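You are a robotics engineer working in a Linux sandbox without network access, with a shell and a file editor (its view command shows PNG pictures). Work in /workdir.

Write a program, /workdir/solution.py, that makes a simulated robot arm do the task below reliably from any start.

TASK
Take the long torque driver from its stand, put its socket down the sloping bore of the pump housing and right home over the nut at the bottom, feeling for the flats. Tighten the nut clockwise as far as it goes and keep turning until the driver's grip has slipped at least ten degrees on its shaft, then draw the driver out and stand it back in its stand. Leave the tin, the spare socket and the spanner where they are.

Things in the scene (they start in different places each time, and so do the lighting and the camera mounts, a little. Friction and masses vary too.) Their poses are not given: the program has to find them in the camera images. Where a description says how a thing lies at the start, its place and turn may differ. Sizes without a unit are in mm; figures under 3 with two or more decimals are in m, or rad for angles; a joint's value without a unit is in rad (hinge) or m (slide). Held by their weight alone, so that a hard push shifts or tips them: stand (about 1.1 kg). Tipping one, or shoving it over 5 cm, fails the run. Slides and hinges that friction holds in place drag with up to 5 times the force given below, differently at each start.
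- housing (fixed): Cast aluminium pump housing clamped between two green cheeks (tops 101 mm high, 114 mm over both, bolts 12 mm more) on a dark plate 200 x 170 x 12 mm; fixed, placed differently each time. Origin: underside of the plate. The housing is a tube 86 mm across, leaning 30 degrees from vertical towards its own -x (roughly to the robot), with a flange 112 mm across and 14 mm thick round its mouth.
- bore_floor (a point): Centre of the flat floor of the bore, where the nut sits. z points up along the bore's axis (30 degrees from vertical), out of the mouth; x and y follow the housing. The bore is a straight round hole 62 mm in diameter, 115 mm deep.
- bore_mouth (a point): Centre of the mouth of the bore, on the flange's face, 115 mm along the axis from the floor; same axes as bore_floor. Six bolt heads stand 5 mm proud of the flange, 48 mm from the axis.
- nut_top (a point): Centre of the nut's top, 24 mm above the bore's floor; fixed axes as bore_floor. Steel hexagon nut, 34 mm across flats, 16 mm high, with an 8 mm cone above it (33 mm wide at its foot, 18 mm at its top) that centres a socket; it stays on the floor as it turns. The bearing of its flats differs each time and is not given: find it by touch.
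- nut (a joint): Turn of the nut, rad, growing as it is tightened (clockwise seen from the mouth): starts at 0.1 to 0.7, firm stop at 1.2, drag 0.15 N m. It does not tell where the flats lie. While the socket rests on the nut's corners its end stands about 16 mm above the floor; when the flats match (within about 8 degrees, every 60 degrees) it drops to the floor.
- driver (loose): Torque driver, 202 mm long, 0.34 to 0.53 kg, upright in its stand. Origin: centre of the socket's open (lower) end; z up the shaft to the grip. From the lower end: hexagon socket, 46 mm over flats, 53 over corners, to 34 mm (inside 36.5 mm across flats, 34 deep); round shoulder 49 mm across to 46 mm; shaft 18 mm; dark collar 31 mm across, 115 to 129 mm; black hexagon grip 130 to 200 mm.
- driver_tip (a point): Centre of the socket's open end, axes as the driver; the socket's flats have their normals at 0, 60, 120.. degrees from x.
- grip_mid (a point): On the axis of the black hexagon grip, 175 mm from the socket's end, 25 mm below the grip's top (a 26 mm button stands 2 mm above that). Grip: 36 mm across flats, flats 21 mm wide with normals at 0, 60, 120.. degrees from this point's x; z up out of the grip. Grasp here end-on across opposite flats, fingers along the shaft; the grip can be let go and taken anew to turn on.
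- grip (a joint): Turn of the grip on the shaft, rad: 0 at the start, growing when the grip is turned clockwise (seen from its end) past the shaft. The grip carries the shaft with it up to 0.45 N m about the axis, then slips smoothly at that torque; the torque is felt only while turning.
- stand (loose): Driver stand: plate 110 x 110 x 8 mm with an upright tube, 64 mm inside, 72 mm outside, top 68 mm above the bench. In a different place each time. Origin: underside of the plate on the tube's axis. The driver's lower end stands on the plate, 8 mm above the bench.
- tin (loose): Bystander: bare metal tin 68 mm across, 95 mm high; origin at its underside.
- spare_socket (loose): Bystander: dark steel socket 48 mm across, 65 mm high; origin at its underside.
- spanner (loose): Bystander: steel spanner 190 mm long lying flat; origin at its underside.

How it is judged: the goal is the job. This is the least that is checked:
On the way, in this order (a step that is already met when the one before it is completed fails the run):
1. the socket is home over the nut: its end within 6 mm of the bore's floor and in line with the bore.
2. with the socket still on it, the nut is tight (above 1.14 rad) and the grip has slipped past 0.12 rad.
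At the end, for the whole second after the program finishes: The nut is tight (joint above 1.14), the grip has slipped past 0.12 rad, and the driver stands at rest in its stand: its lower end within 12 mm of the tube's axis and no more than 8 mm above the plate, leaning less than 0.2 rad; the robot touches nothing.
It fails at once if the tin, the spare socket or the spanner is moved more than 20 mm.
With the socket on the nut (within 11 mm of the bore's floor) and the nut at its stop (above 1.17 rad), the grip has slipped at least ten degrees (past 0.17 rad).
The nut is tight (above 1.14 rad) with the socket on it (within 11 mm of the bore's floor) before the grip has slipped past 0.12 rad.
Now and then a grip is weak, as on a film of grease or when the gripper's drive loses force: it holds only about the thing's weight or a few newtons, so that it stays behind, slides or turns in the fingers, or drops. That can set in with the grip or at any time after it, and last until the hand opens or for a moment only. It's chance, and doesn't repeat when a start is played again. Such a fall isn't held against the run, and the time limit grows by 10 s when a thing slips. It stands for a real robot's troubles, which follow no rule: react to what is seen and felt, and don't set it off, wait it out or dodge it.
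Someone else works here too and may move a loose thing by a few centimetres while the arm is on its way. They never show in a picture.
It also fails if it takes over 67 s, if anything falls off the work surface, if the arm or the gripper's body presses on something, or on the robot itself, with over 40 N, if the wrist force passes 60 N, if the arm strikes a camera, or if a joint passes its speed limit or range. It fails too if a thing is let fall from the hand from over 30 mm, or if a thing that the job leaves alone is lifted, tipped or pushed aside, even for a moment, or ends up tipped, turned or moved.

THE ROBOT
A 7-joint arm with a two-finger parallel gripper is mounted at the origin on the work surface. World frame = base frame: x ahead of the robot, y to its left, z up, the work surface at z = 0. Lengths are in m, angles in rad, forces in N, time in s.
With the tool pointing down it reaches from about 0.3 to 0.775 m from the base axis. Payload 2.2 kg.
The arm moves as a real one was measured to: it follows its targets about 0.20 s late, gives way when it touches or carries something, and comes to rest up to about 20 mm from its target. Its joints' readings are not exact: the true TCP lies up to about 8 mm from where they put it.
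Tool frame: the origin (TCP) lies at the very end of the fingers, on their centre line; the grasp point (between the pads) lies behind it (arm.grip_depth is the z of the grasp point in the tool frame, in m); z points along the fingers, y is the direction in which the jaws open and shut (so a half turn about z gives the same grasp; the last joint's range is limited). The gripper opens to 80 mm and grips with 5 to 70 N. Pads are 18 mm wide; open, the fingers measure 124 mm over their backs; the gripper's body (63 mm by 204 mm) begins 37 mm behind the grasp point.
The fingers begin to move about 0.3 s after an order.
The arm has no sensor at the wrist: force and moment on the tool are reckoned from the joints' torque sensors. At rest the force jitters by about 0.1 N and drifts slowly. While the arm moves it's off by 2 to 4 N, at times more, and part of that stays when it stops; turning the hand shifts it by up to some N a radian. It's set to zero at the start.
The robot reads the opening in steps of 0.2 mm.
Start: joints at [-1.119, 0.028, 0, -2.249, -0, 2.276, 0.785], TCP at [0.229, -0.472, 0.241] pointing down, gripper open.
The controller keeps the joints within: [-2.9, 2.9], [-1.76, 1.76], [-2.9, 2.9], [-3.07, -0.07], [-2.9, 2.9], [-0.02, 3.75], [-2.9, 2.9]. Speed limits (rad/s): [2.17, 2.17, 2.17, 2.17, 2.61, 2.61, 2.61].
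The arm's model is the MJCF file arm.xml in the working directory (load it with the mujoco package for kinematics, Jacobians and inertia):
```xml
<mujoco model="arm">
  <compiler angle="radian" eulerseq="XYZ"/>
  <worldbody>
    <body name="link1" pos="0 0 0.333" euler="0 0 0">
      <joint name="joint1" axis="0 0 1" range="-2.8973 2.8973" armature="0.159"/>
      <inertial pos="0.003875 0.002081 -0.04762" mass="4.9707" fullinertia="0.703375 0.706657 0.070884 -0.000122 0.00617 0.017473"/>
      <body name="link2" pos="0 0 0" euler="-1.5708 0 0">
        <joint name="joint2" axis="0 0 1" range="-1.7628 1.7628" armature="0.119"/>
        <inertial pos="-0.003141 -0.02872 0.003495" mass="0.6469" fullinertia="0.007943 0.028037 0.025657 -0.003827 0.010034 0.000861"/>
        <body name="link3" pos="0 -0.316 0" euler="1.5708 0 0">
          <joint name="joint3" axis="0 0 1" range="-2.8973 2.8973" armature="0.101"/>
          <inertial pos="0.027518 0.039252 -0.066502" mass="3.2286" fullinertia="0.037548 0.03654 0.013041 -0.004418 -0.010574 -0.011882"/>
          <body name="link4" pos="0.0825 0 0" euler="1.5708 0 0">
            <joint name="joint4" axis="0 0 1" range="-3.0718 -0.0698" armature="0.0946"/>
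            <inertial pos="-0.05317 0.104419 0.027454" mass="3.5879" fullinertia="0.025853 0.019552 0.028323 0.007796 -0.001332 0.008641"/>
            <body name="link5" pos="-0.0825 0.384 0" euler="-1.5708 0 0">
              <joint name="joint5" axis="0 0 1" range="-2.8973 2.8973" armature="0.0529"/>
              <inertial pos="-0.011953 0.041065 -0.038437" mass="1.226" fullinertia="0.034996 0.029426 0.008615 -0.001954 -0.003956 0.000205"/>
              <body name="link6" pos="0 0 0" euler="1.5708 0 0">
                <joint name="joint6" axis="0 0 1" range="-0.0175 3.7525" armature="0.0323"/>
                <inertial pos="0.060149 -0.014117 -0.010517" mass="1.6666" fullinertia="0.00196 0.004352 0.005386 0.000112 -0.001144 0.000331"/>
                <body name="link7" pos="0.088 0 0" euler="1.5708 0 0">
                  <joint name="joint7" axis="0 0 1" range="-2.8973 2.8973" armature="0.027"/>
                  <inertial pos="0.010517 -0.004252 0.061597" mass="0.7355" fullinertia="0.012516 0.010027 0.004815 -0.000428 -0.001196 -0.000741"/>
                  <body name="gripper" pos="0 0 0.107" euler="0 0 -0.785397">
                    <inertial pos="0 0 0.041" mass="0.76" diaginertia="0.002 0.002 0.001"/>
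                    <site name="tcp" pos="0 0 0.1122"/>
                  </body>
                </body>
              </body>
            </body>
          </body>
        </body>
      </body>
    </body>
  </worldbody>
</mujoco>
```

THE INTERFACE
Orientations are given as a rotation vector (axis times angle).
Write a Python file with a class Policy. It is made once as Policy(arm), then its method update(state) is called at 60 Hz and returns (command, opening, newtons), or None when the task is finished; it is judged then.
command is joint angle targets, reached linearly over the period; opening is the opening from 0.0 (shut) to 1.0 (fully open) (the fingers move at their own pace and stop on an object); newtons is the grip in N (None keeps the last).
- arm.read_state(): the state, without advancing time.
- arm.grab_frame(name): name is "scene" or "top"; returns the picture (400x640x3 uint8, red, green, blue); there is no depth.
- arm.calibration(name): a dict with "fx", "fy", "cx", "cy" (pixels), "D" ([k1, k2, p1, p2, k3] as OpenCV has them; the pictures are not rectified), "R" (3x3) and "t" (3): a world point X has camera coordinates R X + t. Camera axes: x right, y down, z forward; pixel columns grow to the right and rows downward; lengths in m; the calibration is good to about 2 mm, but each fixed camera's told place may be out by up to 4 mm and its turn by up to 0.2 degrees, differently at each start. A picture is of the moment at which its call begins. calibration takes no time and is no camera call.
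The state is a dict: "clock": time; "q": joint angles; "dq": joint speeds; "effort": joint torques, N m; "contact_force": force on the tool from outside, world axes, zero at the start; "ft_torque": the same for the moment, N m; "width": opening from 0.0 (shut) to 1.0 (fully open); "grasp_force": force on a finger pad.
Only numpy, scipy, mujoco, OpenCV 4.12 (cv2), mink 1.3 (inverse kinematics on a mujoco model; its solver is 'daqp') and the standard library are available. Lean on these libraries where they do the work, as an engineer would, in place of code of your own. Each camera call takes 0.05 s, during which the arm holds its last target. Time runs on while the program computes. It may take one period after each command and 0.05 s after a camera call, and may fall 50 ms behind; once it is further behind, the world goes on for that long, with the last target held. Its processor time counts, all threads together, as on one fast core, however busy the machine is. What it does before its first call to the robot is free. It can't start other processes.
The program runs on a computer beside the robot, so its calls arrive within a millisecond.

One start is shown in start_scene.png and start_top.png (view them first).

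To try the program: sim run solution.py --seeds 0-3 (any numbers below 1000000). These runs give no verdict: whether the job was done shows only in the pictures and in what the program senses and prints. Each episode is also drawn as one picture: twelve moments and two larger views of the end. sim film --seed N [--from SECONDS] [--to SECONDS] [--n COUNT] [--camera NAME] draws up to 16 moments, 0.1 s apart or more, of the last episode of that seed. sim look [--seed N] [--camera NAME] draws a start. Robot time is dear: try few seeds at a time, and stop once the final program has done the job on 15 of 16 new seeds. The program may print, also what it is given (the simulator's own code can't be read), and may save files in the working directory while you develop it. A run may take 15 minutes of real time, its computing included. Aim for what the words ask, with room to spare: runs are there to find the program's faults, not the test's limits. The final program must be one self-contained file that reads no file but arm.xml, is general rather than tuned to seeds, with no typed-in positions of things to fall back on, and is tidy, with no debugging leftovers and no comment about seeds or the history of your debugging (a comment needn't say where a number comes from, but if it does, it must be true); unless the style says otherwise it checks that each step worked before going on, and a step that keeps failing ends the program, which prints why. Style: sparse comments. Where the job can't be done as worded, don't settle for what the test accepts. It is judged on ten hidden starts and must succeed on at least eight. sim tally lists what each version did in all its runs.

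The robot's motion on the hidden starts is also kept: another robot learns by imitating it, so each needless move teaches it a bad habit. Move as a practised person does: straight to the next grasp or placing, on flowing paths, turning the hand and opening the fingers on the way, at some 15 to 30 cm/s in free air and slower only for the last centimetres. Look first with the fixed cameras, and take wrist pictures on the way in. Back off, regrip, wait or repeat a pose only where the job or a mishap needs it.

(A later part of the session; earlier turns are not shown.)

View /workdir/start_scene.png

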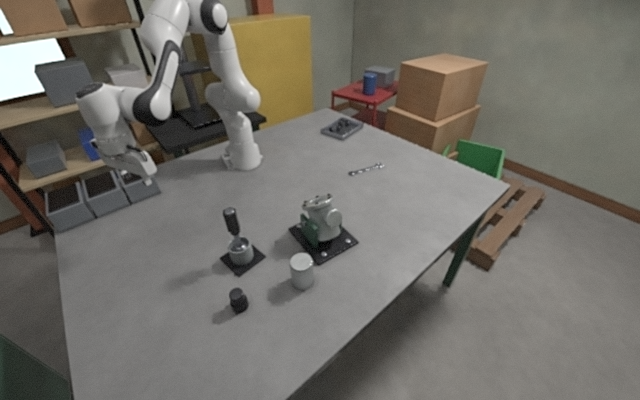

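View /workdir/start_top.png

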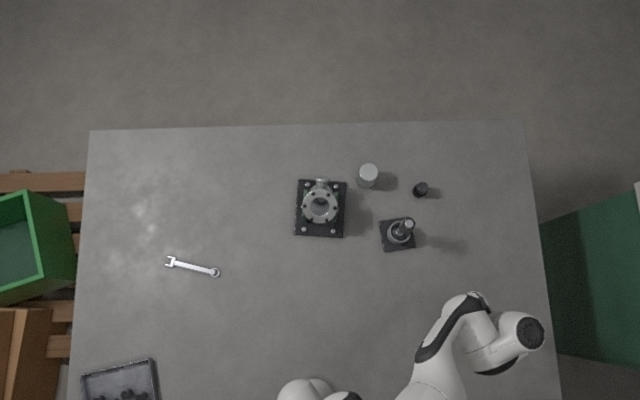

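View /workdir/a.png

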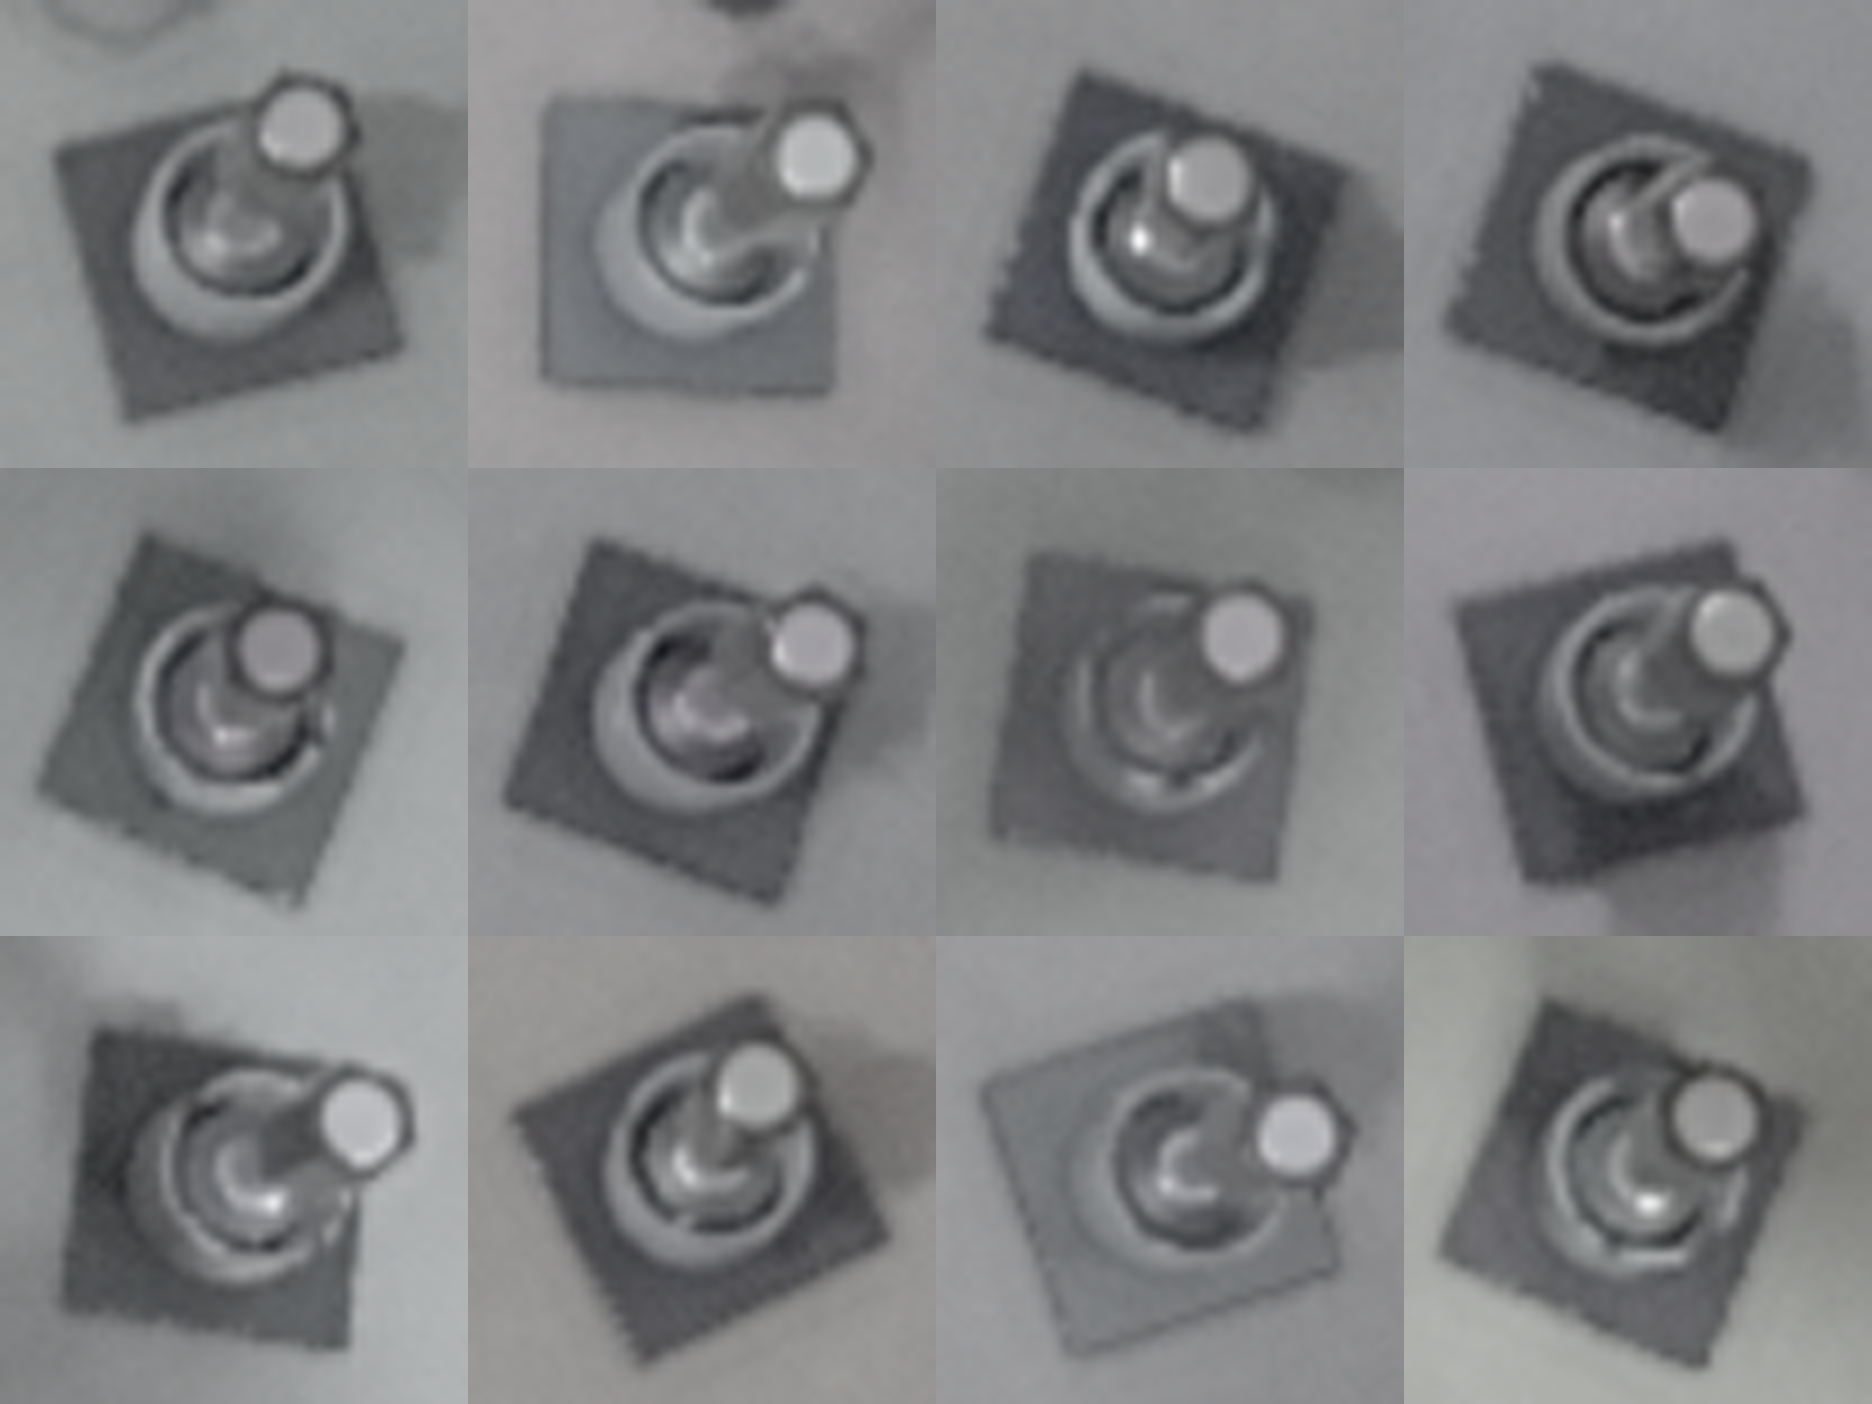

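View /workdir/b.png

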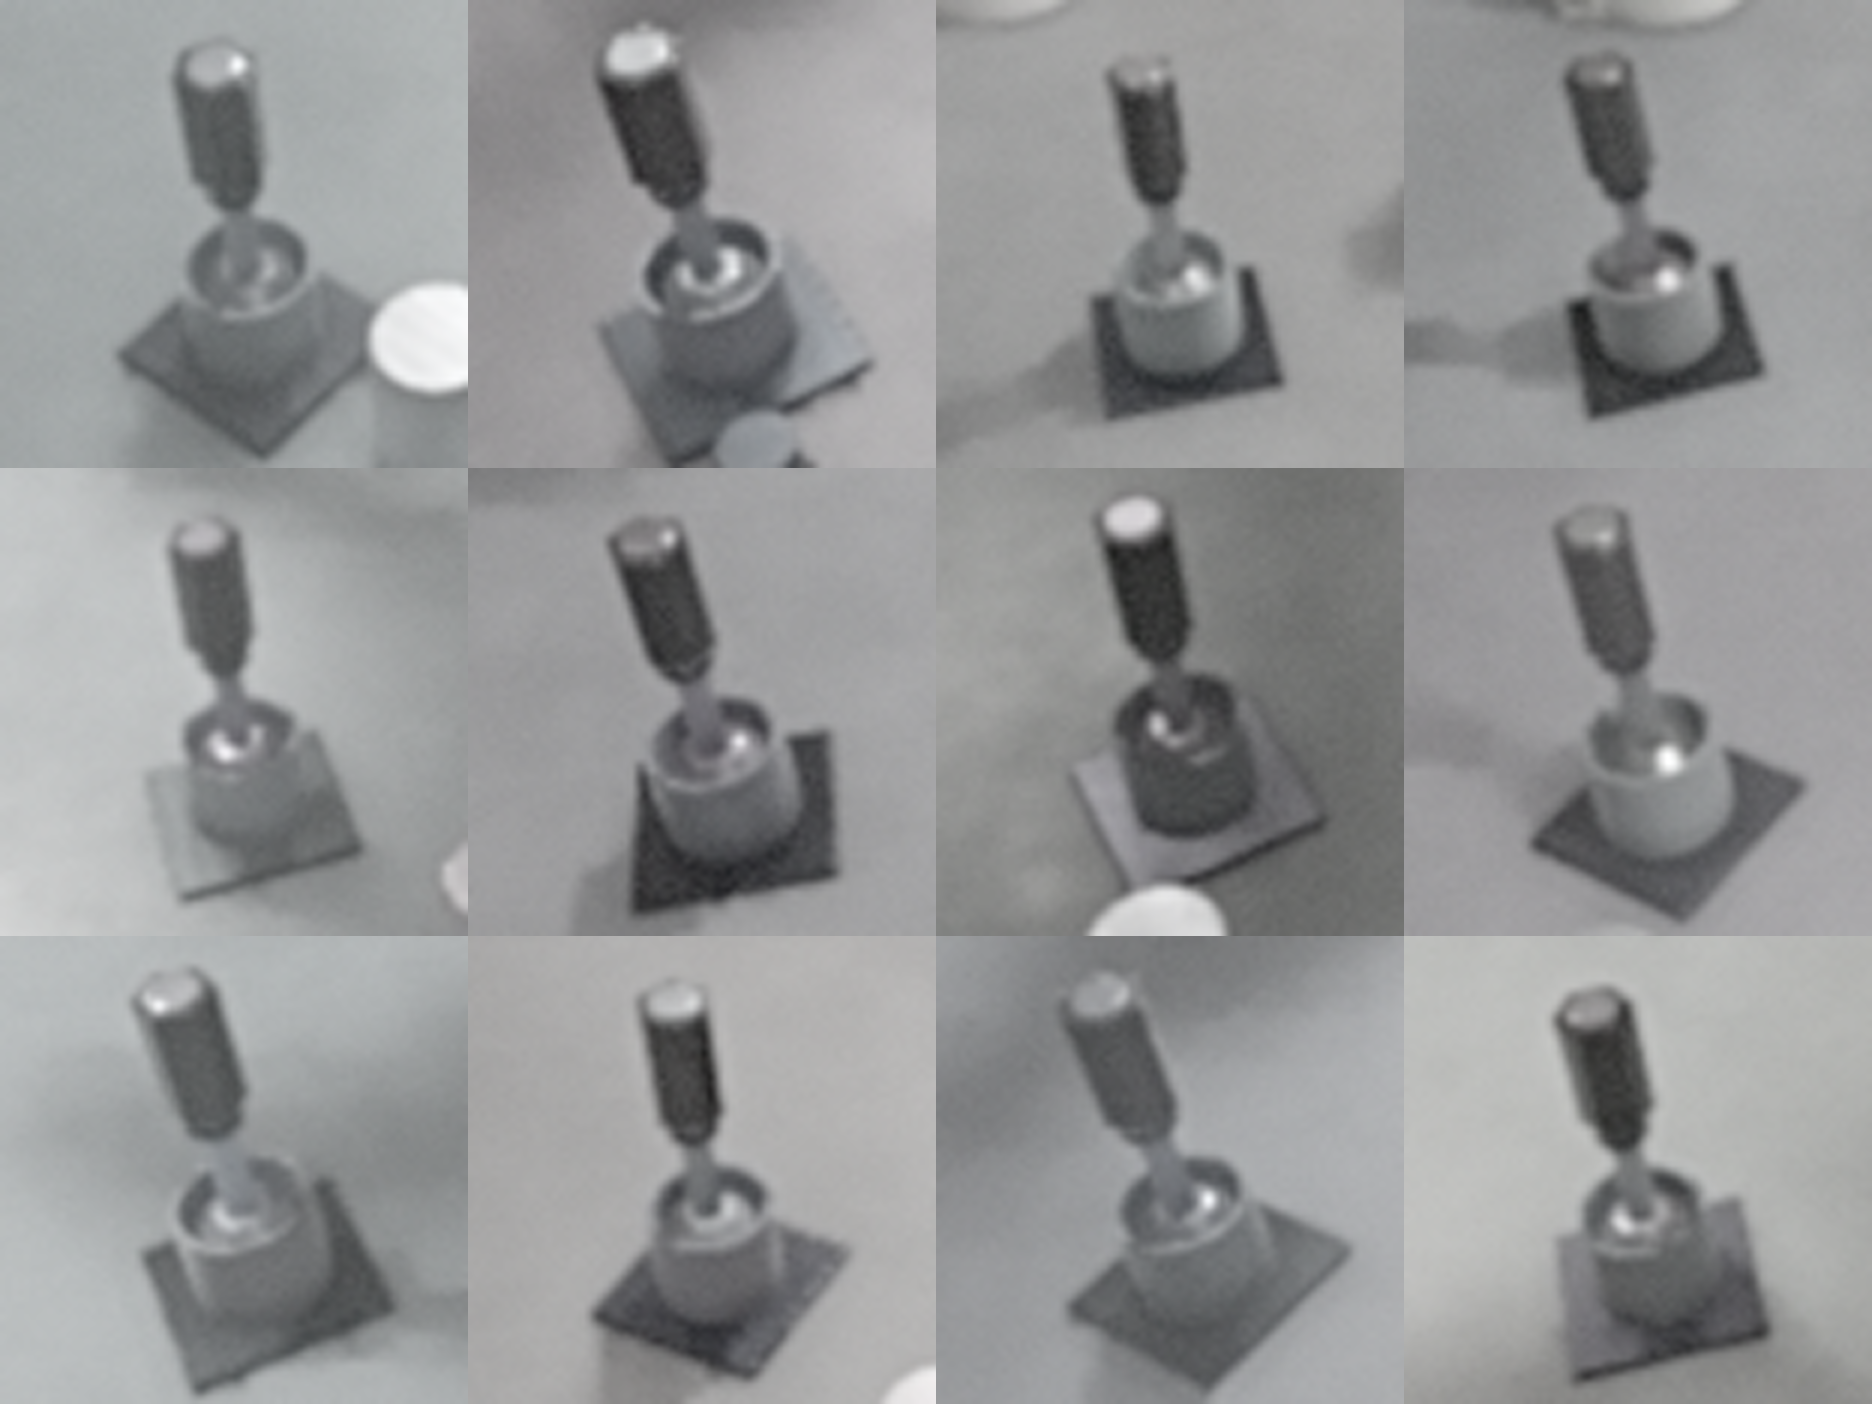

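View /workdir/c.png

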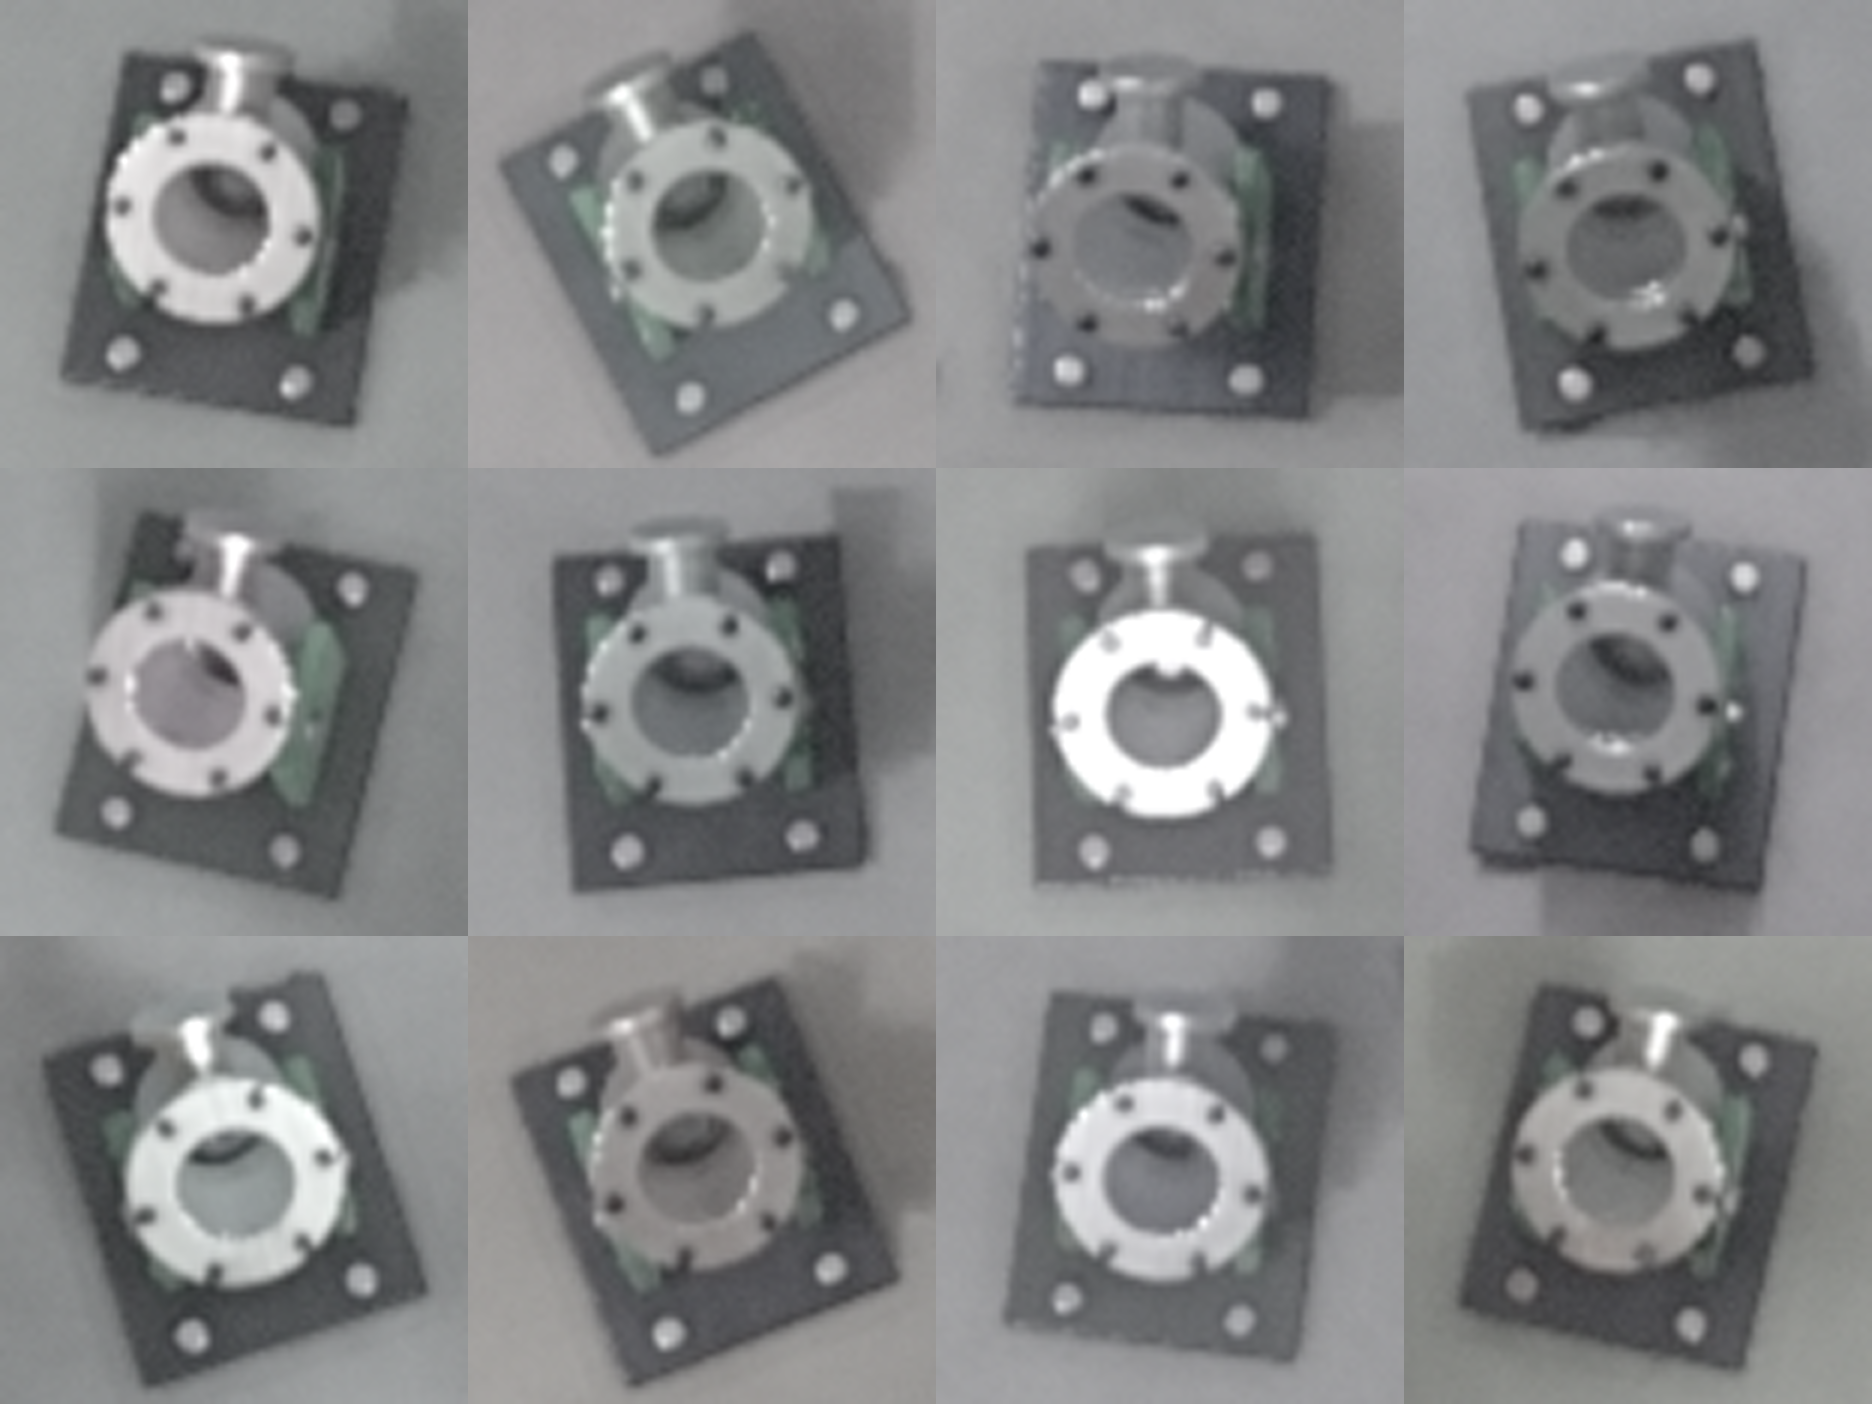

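```bash
cd /workdir; cat > vis.py <<'E'
import cv2
import mujoco
import numpy as np
from scipy.interpolate import BSpline
from scipy.spatial.transform import Rotation

cv2.setNumThreads(1)

DT = 1 / 60
UP = np.array([0.0, 0.0, 1.0])
SIXTH = np.pi / 3


def rot(v):
    return cv2.Rodrigues(np.asarray(v, float))[0]


def rotvec(R):
    return Rotation.from_matrix(R).as_rotvec()


def pose(p=(0, 0, 0), R=np.eye(3)):
    T = np.eye(4)
    T[:3, :3], T[:3, 3] = R, p
    return T


def flat(x, y, yaw, z=0.0):
    return pose((x, y, z), rot(yaw * UP))


def apply(T, points):
    return np.asarray(points) @ T[:3, :3].T + T[:3, 3]


def unit(v):
    return v / (np.linalg.norm(v, axis=-1, keepdims=True) + 1e-12)


def limit(v, size):
    return v * min(1.0, size / (np.linalg.norm(v) + 1e-12))


inv, norm = np.linalg.inv, np.linalg.norm


# ---------------------------------------------------------------- shapes

def ring(across, n=24):
    """Regular polygon with a flat facing +x."""
    a = (np.arange(n) + 0.5) * 2 * np.pi / n
    return np.c_[np.cos(a), np.sin(a)] * across / 2 / np.cos(np.pi / n)


def oblong(x, y):
    return np.array([[x, y], [-x, y], [-x, -y], [x, -y]]) / 2


class Prism:
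    """Convex solid with sample points along its edges; `creases` names the caps
    whose rims show even where they are not part of the outline."""

    def __init__(self, outline, z0, z1, at=np.eye(4), creases=(), sides=True, solid=True,
                 dark=0, step=0.005):
        along = np.roll(outline, -1, 0) - outline
        out = np.c_[unit(along[:, ::-1] * [1, -1]), np.zeros(len(outline))]
        rows = []
        for i, (a, d) in enumerate(zip(outline, along)):
            n = max(1, round(norm(d) / step))
            for cap, z, face in (("bottom", z0, -UP), ("top", z1, UP)):
                if sides or cap in creases:
                    rows += [[*(a + d * (k + 0.5) / n), z, *unit(d), 0, *out[i], *face, cap in creases]
                             for k in range(n)]
            n = int((z1 - z0) / step) if sides else 0
            rows += [[*a, z0 + (z1 - z0) * (k + 0.5) / n, *UP, *out[i], *out[i - 1], 0] for k in range(n)]
        rows = np.array(rows, float)
        self.edges = rows[:, :12].reshape(-1, 4, 3) @ at[:3, :3].T
        self.edges[:, 0] += at[:3, 3]
        self.crease = rows[:, 12] > 0
        self.dark = np.full(len(rows), dark)
        self.solid = solid
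        self.normals = np.vstack([out, UP, -UP]) @ at[:3, :3].T
        self.offsets = np.r_[(out[:, :2] * outline).sum(1), z1, -z0] + self.normals @ at[:3, 3] - 0.0005

    def hides(self, points, eye):
        gap = self.offsets - points @ self.normals.T
        rate = (eye - points) @ self.normals.T + 1e-12
        t = gap / rate
        return np.where(rate < 0, t, 0).max(1).clip(0) < np.where(rate > 0, t, 1).min(1)


class Shape:
    def __init__(self, *parts):
        self.parts = parts
        self.edges, self.crease, self.dark = (
            np.concatenate([getattr(p, k) for p in parts]) for k in ("edges", "crease", "dark"))

    def hides(self, points, eye):
        return np.any([p.hides(points, eye) for p in self.parts if p.solid], 0)

    def seen(self, T, view):
        """Visible edge points, their outward normals in the picture, and their contrast sign."""
        eye = apply(inv(T), view.eye)
        front = np.einsum("nij,nj->ni", self.edges[:, 2:], eye - self.edges[:, 0]) > 0
        i = np.flatnonzero(np.where(self.crease, front.any(1), front[:, 0] ^ front[:, 1]))
        i = i[~self.hides(self.edges[i, 0], eye)]
        for shape, S in view.blockers:
            back = inv(S)
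            i = i[~shape.hides(apply(back @ T, self.edges[i, 0]), apply(back, view.eye))]
        p, t, a, b = self.edges[i].transpose(1, 0, 2)
        uv = view.project(apply(T, p))
        n = unit((view.project(apply(T, p + 1e-3 * t)) - uv)[:, ::-1] * [1, -1])
        outward = view.project(apply(T, p + 1e-3 * (a + b * ~self.crease[i, None]))) - uv
        return p, n * np.sign((n * outward).sum(1))[:, None], self.dark[i]


MOUTH = pose((-0.04, 0, 0.14), rot((0, -np.pi / 6, 0)))
PLATE_H = Prism(oblong(0.2, 0.17), 0, 0.012, dark=1, step=0.008)
FLANGE = [Prism(ring(0.112, 48), -0.014, 0, MOUTH, ["top"], sides=False, step=0.008),
    Prism(ring(0.062, 32), -0.001, 0, MOUTH, ["top"], sides=False, solid=False, dark=1),
    *[Prism(ring(0.010, 8), 0, 0.004, MOUTH @ pose((0.048 * np.cos(a), 0.048 * np.sin(a), 0)), ["top"],
            sides=False, solid=False, dark=1) for a in (np.arange(6) + 0.5) * SIXTH]]
HOUSING = Shape(PLATE_H, Prism(ring(0.086), -0.12, -0.014, MOUTH, step=0.01), *FLANGE)
STAND = Shape(Prism(oblong(0.11, 0.11), 0, 0.008, dark=1),
              Prism(ring(0.072), 0.008, 0.068),
              Prism(ring(0.064), 0.067, 0.068, creases=["top"], sides=False, solid=False, dark=1))
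DRIVER = Shape(Prism(ring(0.046, 6), 0, 0.034, step=0.004),
               Prism(ring(0.049), 0.034, 0.046),
               Prism(ring(0.018, 16), 0.046, 0.115),
               Prism(ring(0.031, 16), 0.115, 0.129, dark=1, step=0.004),
               Prism(ring(0.036, 6), 0.130, 0.200, dark=1, step=0.004),
               Prism(ring(0.026), 0.200, 0.202, creases=["top"], sides=False, solid=False, dark=-1))


# ---------------------------------------------------------------- vision

def sample(image, uv):
    return cv2.remap(image, uv.astype(np.float32), None, cv2.INTER_CUBIC, borderMode=cv2.BORDER_REPLICATE)


class View:
    """One picture with its camera; `shift` (pixels) takes up the error of the calibration."""

    def __init__(self, image, cal, shift=(0, 0), blockers=()):
        self.grey = 16 * np.sqrt(cv2.cvtColor(image, cv2.COLOR_RGB2GRAY).astype(np.float32))
        self.R, self.t, self.D = (np.asarray(cal[k], float) for k in "RtD")
        self.focal = np.array([cal["fx"], cal["fy"]])
        self.centre = np.array([cal["cx"], cal["cy"]])
        self.eye = -self.R.T @ self.t
        self.shift = np.array(shift, float)
        self.blockers = list(blockers)

    def project(self, points):
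        c = points @ self.R.T + self.t
        xy = c[..., :2] / c[..., 2:]
        r2 = (xy * xy).sum(-1, keepdims=True)
        k1, k2, p1, p2, k3 = self.D
        xy = xy * (1 + r2 * (k1 + r2 * (k2 + r2 * k3)) + 2 * xy @ [[p2], [p1]]) + r2 * [p2, p1]
        return xy * self.focal + self.centre + self.shift

    def contrast(self, uv, n, dark, offsets):
        """Edge strength at the given offsets along each normal; the wrong sign counts less."""
        at = uv[:, None] + n[:, None] * offsets[:, None]
        g = sample(self.grey, at + 0.6 * n[:, None]) - sample(self.grey, at - 0.6 * n[:, None])
        return np.abs(g) * np.where(g * dark[:, None] < 0, 0.25, 1.0)


def nudge(T, x):
    return pose(T[:3, 3] + x[:3], rot(x[3:6]) @ T[:3, :3])


def support(shape, T, views):
    """How well the pictures show the shape's edges at this pose, from 0 to 1."""
    g = [np.zeros(10)]
    for v in views:
        p, n, dark = shape.seen(T, v)
        if len(p):
            g.append(v.contrast(v.project(apply(T, p)), n, dark, np.zeros(1))[:, 0])
    g = np.concatenate(g) ** 2
    return np.mean(g / (g + 64))


def fit(shape, T, views, spread, slack=0.0, reaches=(3, 2, 1.5, 1, 1)):
    """Pull a shape's edges onto those in the pictures. `spread` is the prior deviation of its
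    place and turn (world axes), `slack` that of the views' shifts, which are updated."""
    sigma = np.r_[spread, np.full(2 * len(views), slack)] + 1e-7
    x = np.zeros(len(sigma))
    start = T
    for k, reach in enumerate(reaches):
        if k in (0, 2):
            seen = [shape.seen(T, v) for v in views]
        H, b = np.eye(len(x)), -x / sigma
        offsets = np.arange(-1.5 * reach, 1.5 * reach + 0.01, 0.25)
        for j, (v, (p, n, dark)) in enumerate(zip(views, seen)):
            if not len(p):
                continue
            X = apply(T, p)
            uv = v.project(X)
            g = v.contrast(uv, n, dark, offsets)
            left, mid, right = g[:, :-2], g[:, 1:-1], g[:, 2:]
            merit = (mid >= left) * (mid > right) * mid ** 2 / (mid ** 2 + 100)
            merit = merit * np.exp(-(offsets[1:-1] / reach) ** 2)
            i = np.arange(len(p)), merit.argmax(1)
            bend = np.maximum(2 * mid[i] - left[i] - right[i], 1e-6)
            miss = offsets[1:-1][i[1]] + 0.125 * np.clip((right[i] - left[i]) / bend, -1, 1)
            J = np.zeros((len(p), len(x)))
            J[:, :3] = ((v.project(X + 1e-4 * np.eye(3)[:, None]) - uv) * n).sum(2).T / 1e-4
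            J[:, 3:6] = np.cross(X - T[:3, 3], J[:, :3])
            J[:, 6 + 2 * j:8 + 2 * j] = n
            J *= sigma
            H += J.T * merit[i] @ J
            b += J.T * merit[i] @ miss
        dx = np.linalg.solve(H, b) * sigma
        x += dx
        T = nudge(start, x)
        for j, v in enumerate(views):
            v.shift = v.shift + dx[6 + 2 * j:8 + 2 * j]
    return T


def find_plates(view, size, z, yaws, low, high, count):
    """Likely poses of a rectangular plate, from a plan view of the bench between two corners."""
    cell = 0.004
    xs, ys = (np.arange(a, b, cell) for a, b in zip(low, high))
    plan = sample(view.grey, view.project(np.stack(np.broadcast_arrays(xs[None], ys[:, None], z), -1)))
    g = cv2.Sobel(plan, -1, 1, 0) + 1j * cv2.Sobel(plan, -1, 0, 1)
    g = g * g / (np.abs(g) ** 2 + 40 ** 2)
    field = np.dstack([g.real, g.imag]).astype(np.float32)
    half = int(norm(size) / 2 / cell) + 2
    scores = []
    for yaw in yaws:
        corners = np.round((oblong(*size) @ rot(yaw * UP)[:2, :2].T / cell + half) * 16).astype(int)
        template = np.zeros((2 * half + 1,) * 2, np.float32)
        for k in range(4):
            cv2.line(template, corners[k - 1], corners[k], (-1.0) ** k, shift=4)
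        scores.append(cv2.filter2D(field @ np.float32([np.cos(2 * yaw), np.sin(2 * yaw)]), -1, template,
                                   borderType=cv2.BORDER_CONSTANT))
    scores = np.array(scores)
    best, found = scores.max(0), []
    for _ in range(count):
        col, row = cv2.minMaxLoc(best)[3]
        found.append(flat(xs[col], ys[row], yaws[scores[:, row, col].argmax()]))
        cv2.circle(best, (col, row), 5, 0.0, -1)
    return found


ON_BENCH = (0.02, 0.02, 0, 0, 0, 0.2)
E
cat > tools.py <<'E'
import pickle,cv2,numpy as np
def draw(v,img,items,c,r=40,k=6):
    from vis import apply
    u=np.round(v.project(np.array(c))).astype(int)
    im=cv2.getRectSubPix(img,(2*r+1,2*r+1),(float(u[0]),float(u[1])))
    im=cv2.resize(np.clip(255*(im/255)**.7,0,255).astype('u1')[...,::-1],None,fx=k,fy=k,interpolation=cv2.INTER_CUBIC)
    for (s,T),col in zip(items,[(0,0,255),(0,255,0),(255,128,0)]):
        p,n,d=s.seen(T,v)
        for a in v.project(apply(T,p)):
            cv2.circle(im,tuple(np.round((a-u+r+.5)*k-.5).astype(int)),1,col,-1)
    return im
def mosaic(I,f,w=4):
    I=I+[I[0]*0]*(-len(I)%w)
    cv2.imwrite(f,np.vstack([np.hstack(I[i:i+w]) for i in range(0,len(I),w)]))
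E
cat > t1.py <<'E'
from vis import *; from tools import *; import time
np.set_printoptions(precision=4,suppress=True,linewidth=200)
I=[];M=[]
for s in range(12):
    d=pickle.load(open(f'data/s{s}.pkl','rb'))
    V=[View(d[n][0][0],d[n][1]) for n in('top','scene')]
    t=time.process_time()
    c=find_plates(V[0],(.2,.17),.012,np.radians(np.arange(-48,49,6)),(.2,-.55),(.9,.55),3)
    t1=time.process_time()
    P=Shape(PLATE_H)
    for v in V: v.blockers=[(Shape(*HOUSING.parts[1:]),c[0])]
    T=fit(P,c[0],V,ON_BENCH,1.)
    for v in V: v.blockers=[]
    F=fit(Shape(*FLANGE),T,V,(.02,.02,.02,0,0,0),0,(5,4,3,3,2,2,1.5,1,1))
    m=(inv(T)@F@MOUTH)[:3,3];M.append(m)
    print(s,T[:2,3],rotvec(T[:3,:3])[2].round(3),V[0].shift,V[1].shift,m,round(t1-t,3),round(time.process_time()-t1,3))
    if s<6: I+=[draw(v,d[n][0][0],[(P,T),(Shape(*HOUSING.parts[1:]),F)],apply(T,[0,0,.06])) for v,n in zip(V,('top','scene'))]
print(np.median(M,0));mosaic(I,'a.png')
E
OPENBLAS_NUM_THREADS=1 python t1.py
```

View /workdir/a.png

```text
0 [0.6854 0.0536] -0.192 [ 0.1464 -1.1092] [-0.7552 -1.2019] [-0.0267  0.0005  0.1474] 0.049 0.013
1 [0.6338 0.0847] 0.464 [-0.4469  0.6154] [0.0212 1.3008] [-0.027  -0.0004  0.1487] 0.045 0.013
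2 [0.5445 0.178 ] -0.136 [ 0.3656 -1.0603] [-0.3214 -0.6975] [-0.0265 -0.001   0.1487] 0.041 0.012
3 [0.5022 0.1098] 0.209 [ 0.506  -0.3719] [ 0.1636 -0.5401] [-0.0265  0.0001  0.147 ] 0.038 0.012
4 [0.6008 0.2163] -0.148 [ 0.7653 -0.5886] [ 0.0362 -0.53  ] [-0.0267 -0.0007  0.1475] 0.04 0.012
5 [0.6359 0.0822] -0.0 [0.1884 0.0145] [ 0.096  -0.1317] [-0.0266  0.0006  0.1459] 0.039 0.012
6 [0.5868 0.0689] 0.064 [ 0.8309 -0.2318] [0.3765 0.1554] [-0.0264  0.0002  0.1474] 0.039 0.012
7 [0.6357 0.1069] -0.042 [ 0.9044 -0.4379] [ 0.4301 -0.3813] [-0.0275 -0.0004  0.1485] 0.038 0.012
8 [0.5531 0.089 ] 0.352 [ 0.4087 -0.1411] [0.3556 0.6858] [-0.027  -0.0003  0.1432] 0.038 0.012
9 [0.6271 0.1067] 0.345 [ 0.5292 -1.0061] [-0.3509 -1.0947] [-0.0263 -0.0001  0.1466] 0.037 0.012
10 [0.5802 0.0101] -0.099 [0.3813 0.2166] [ 0.4215 -0.0384] [-0.0268  0.      0.1482] 0.037 0.012
11 [0.5901 0.0576] -0.18 [ 0.1926 -0.2664] [-0.1344  0.4804] [-0.0261  0.0002  0.1458] 0.037 0.012
[-0.0267 -0.      0.1474]
```

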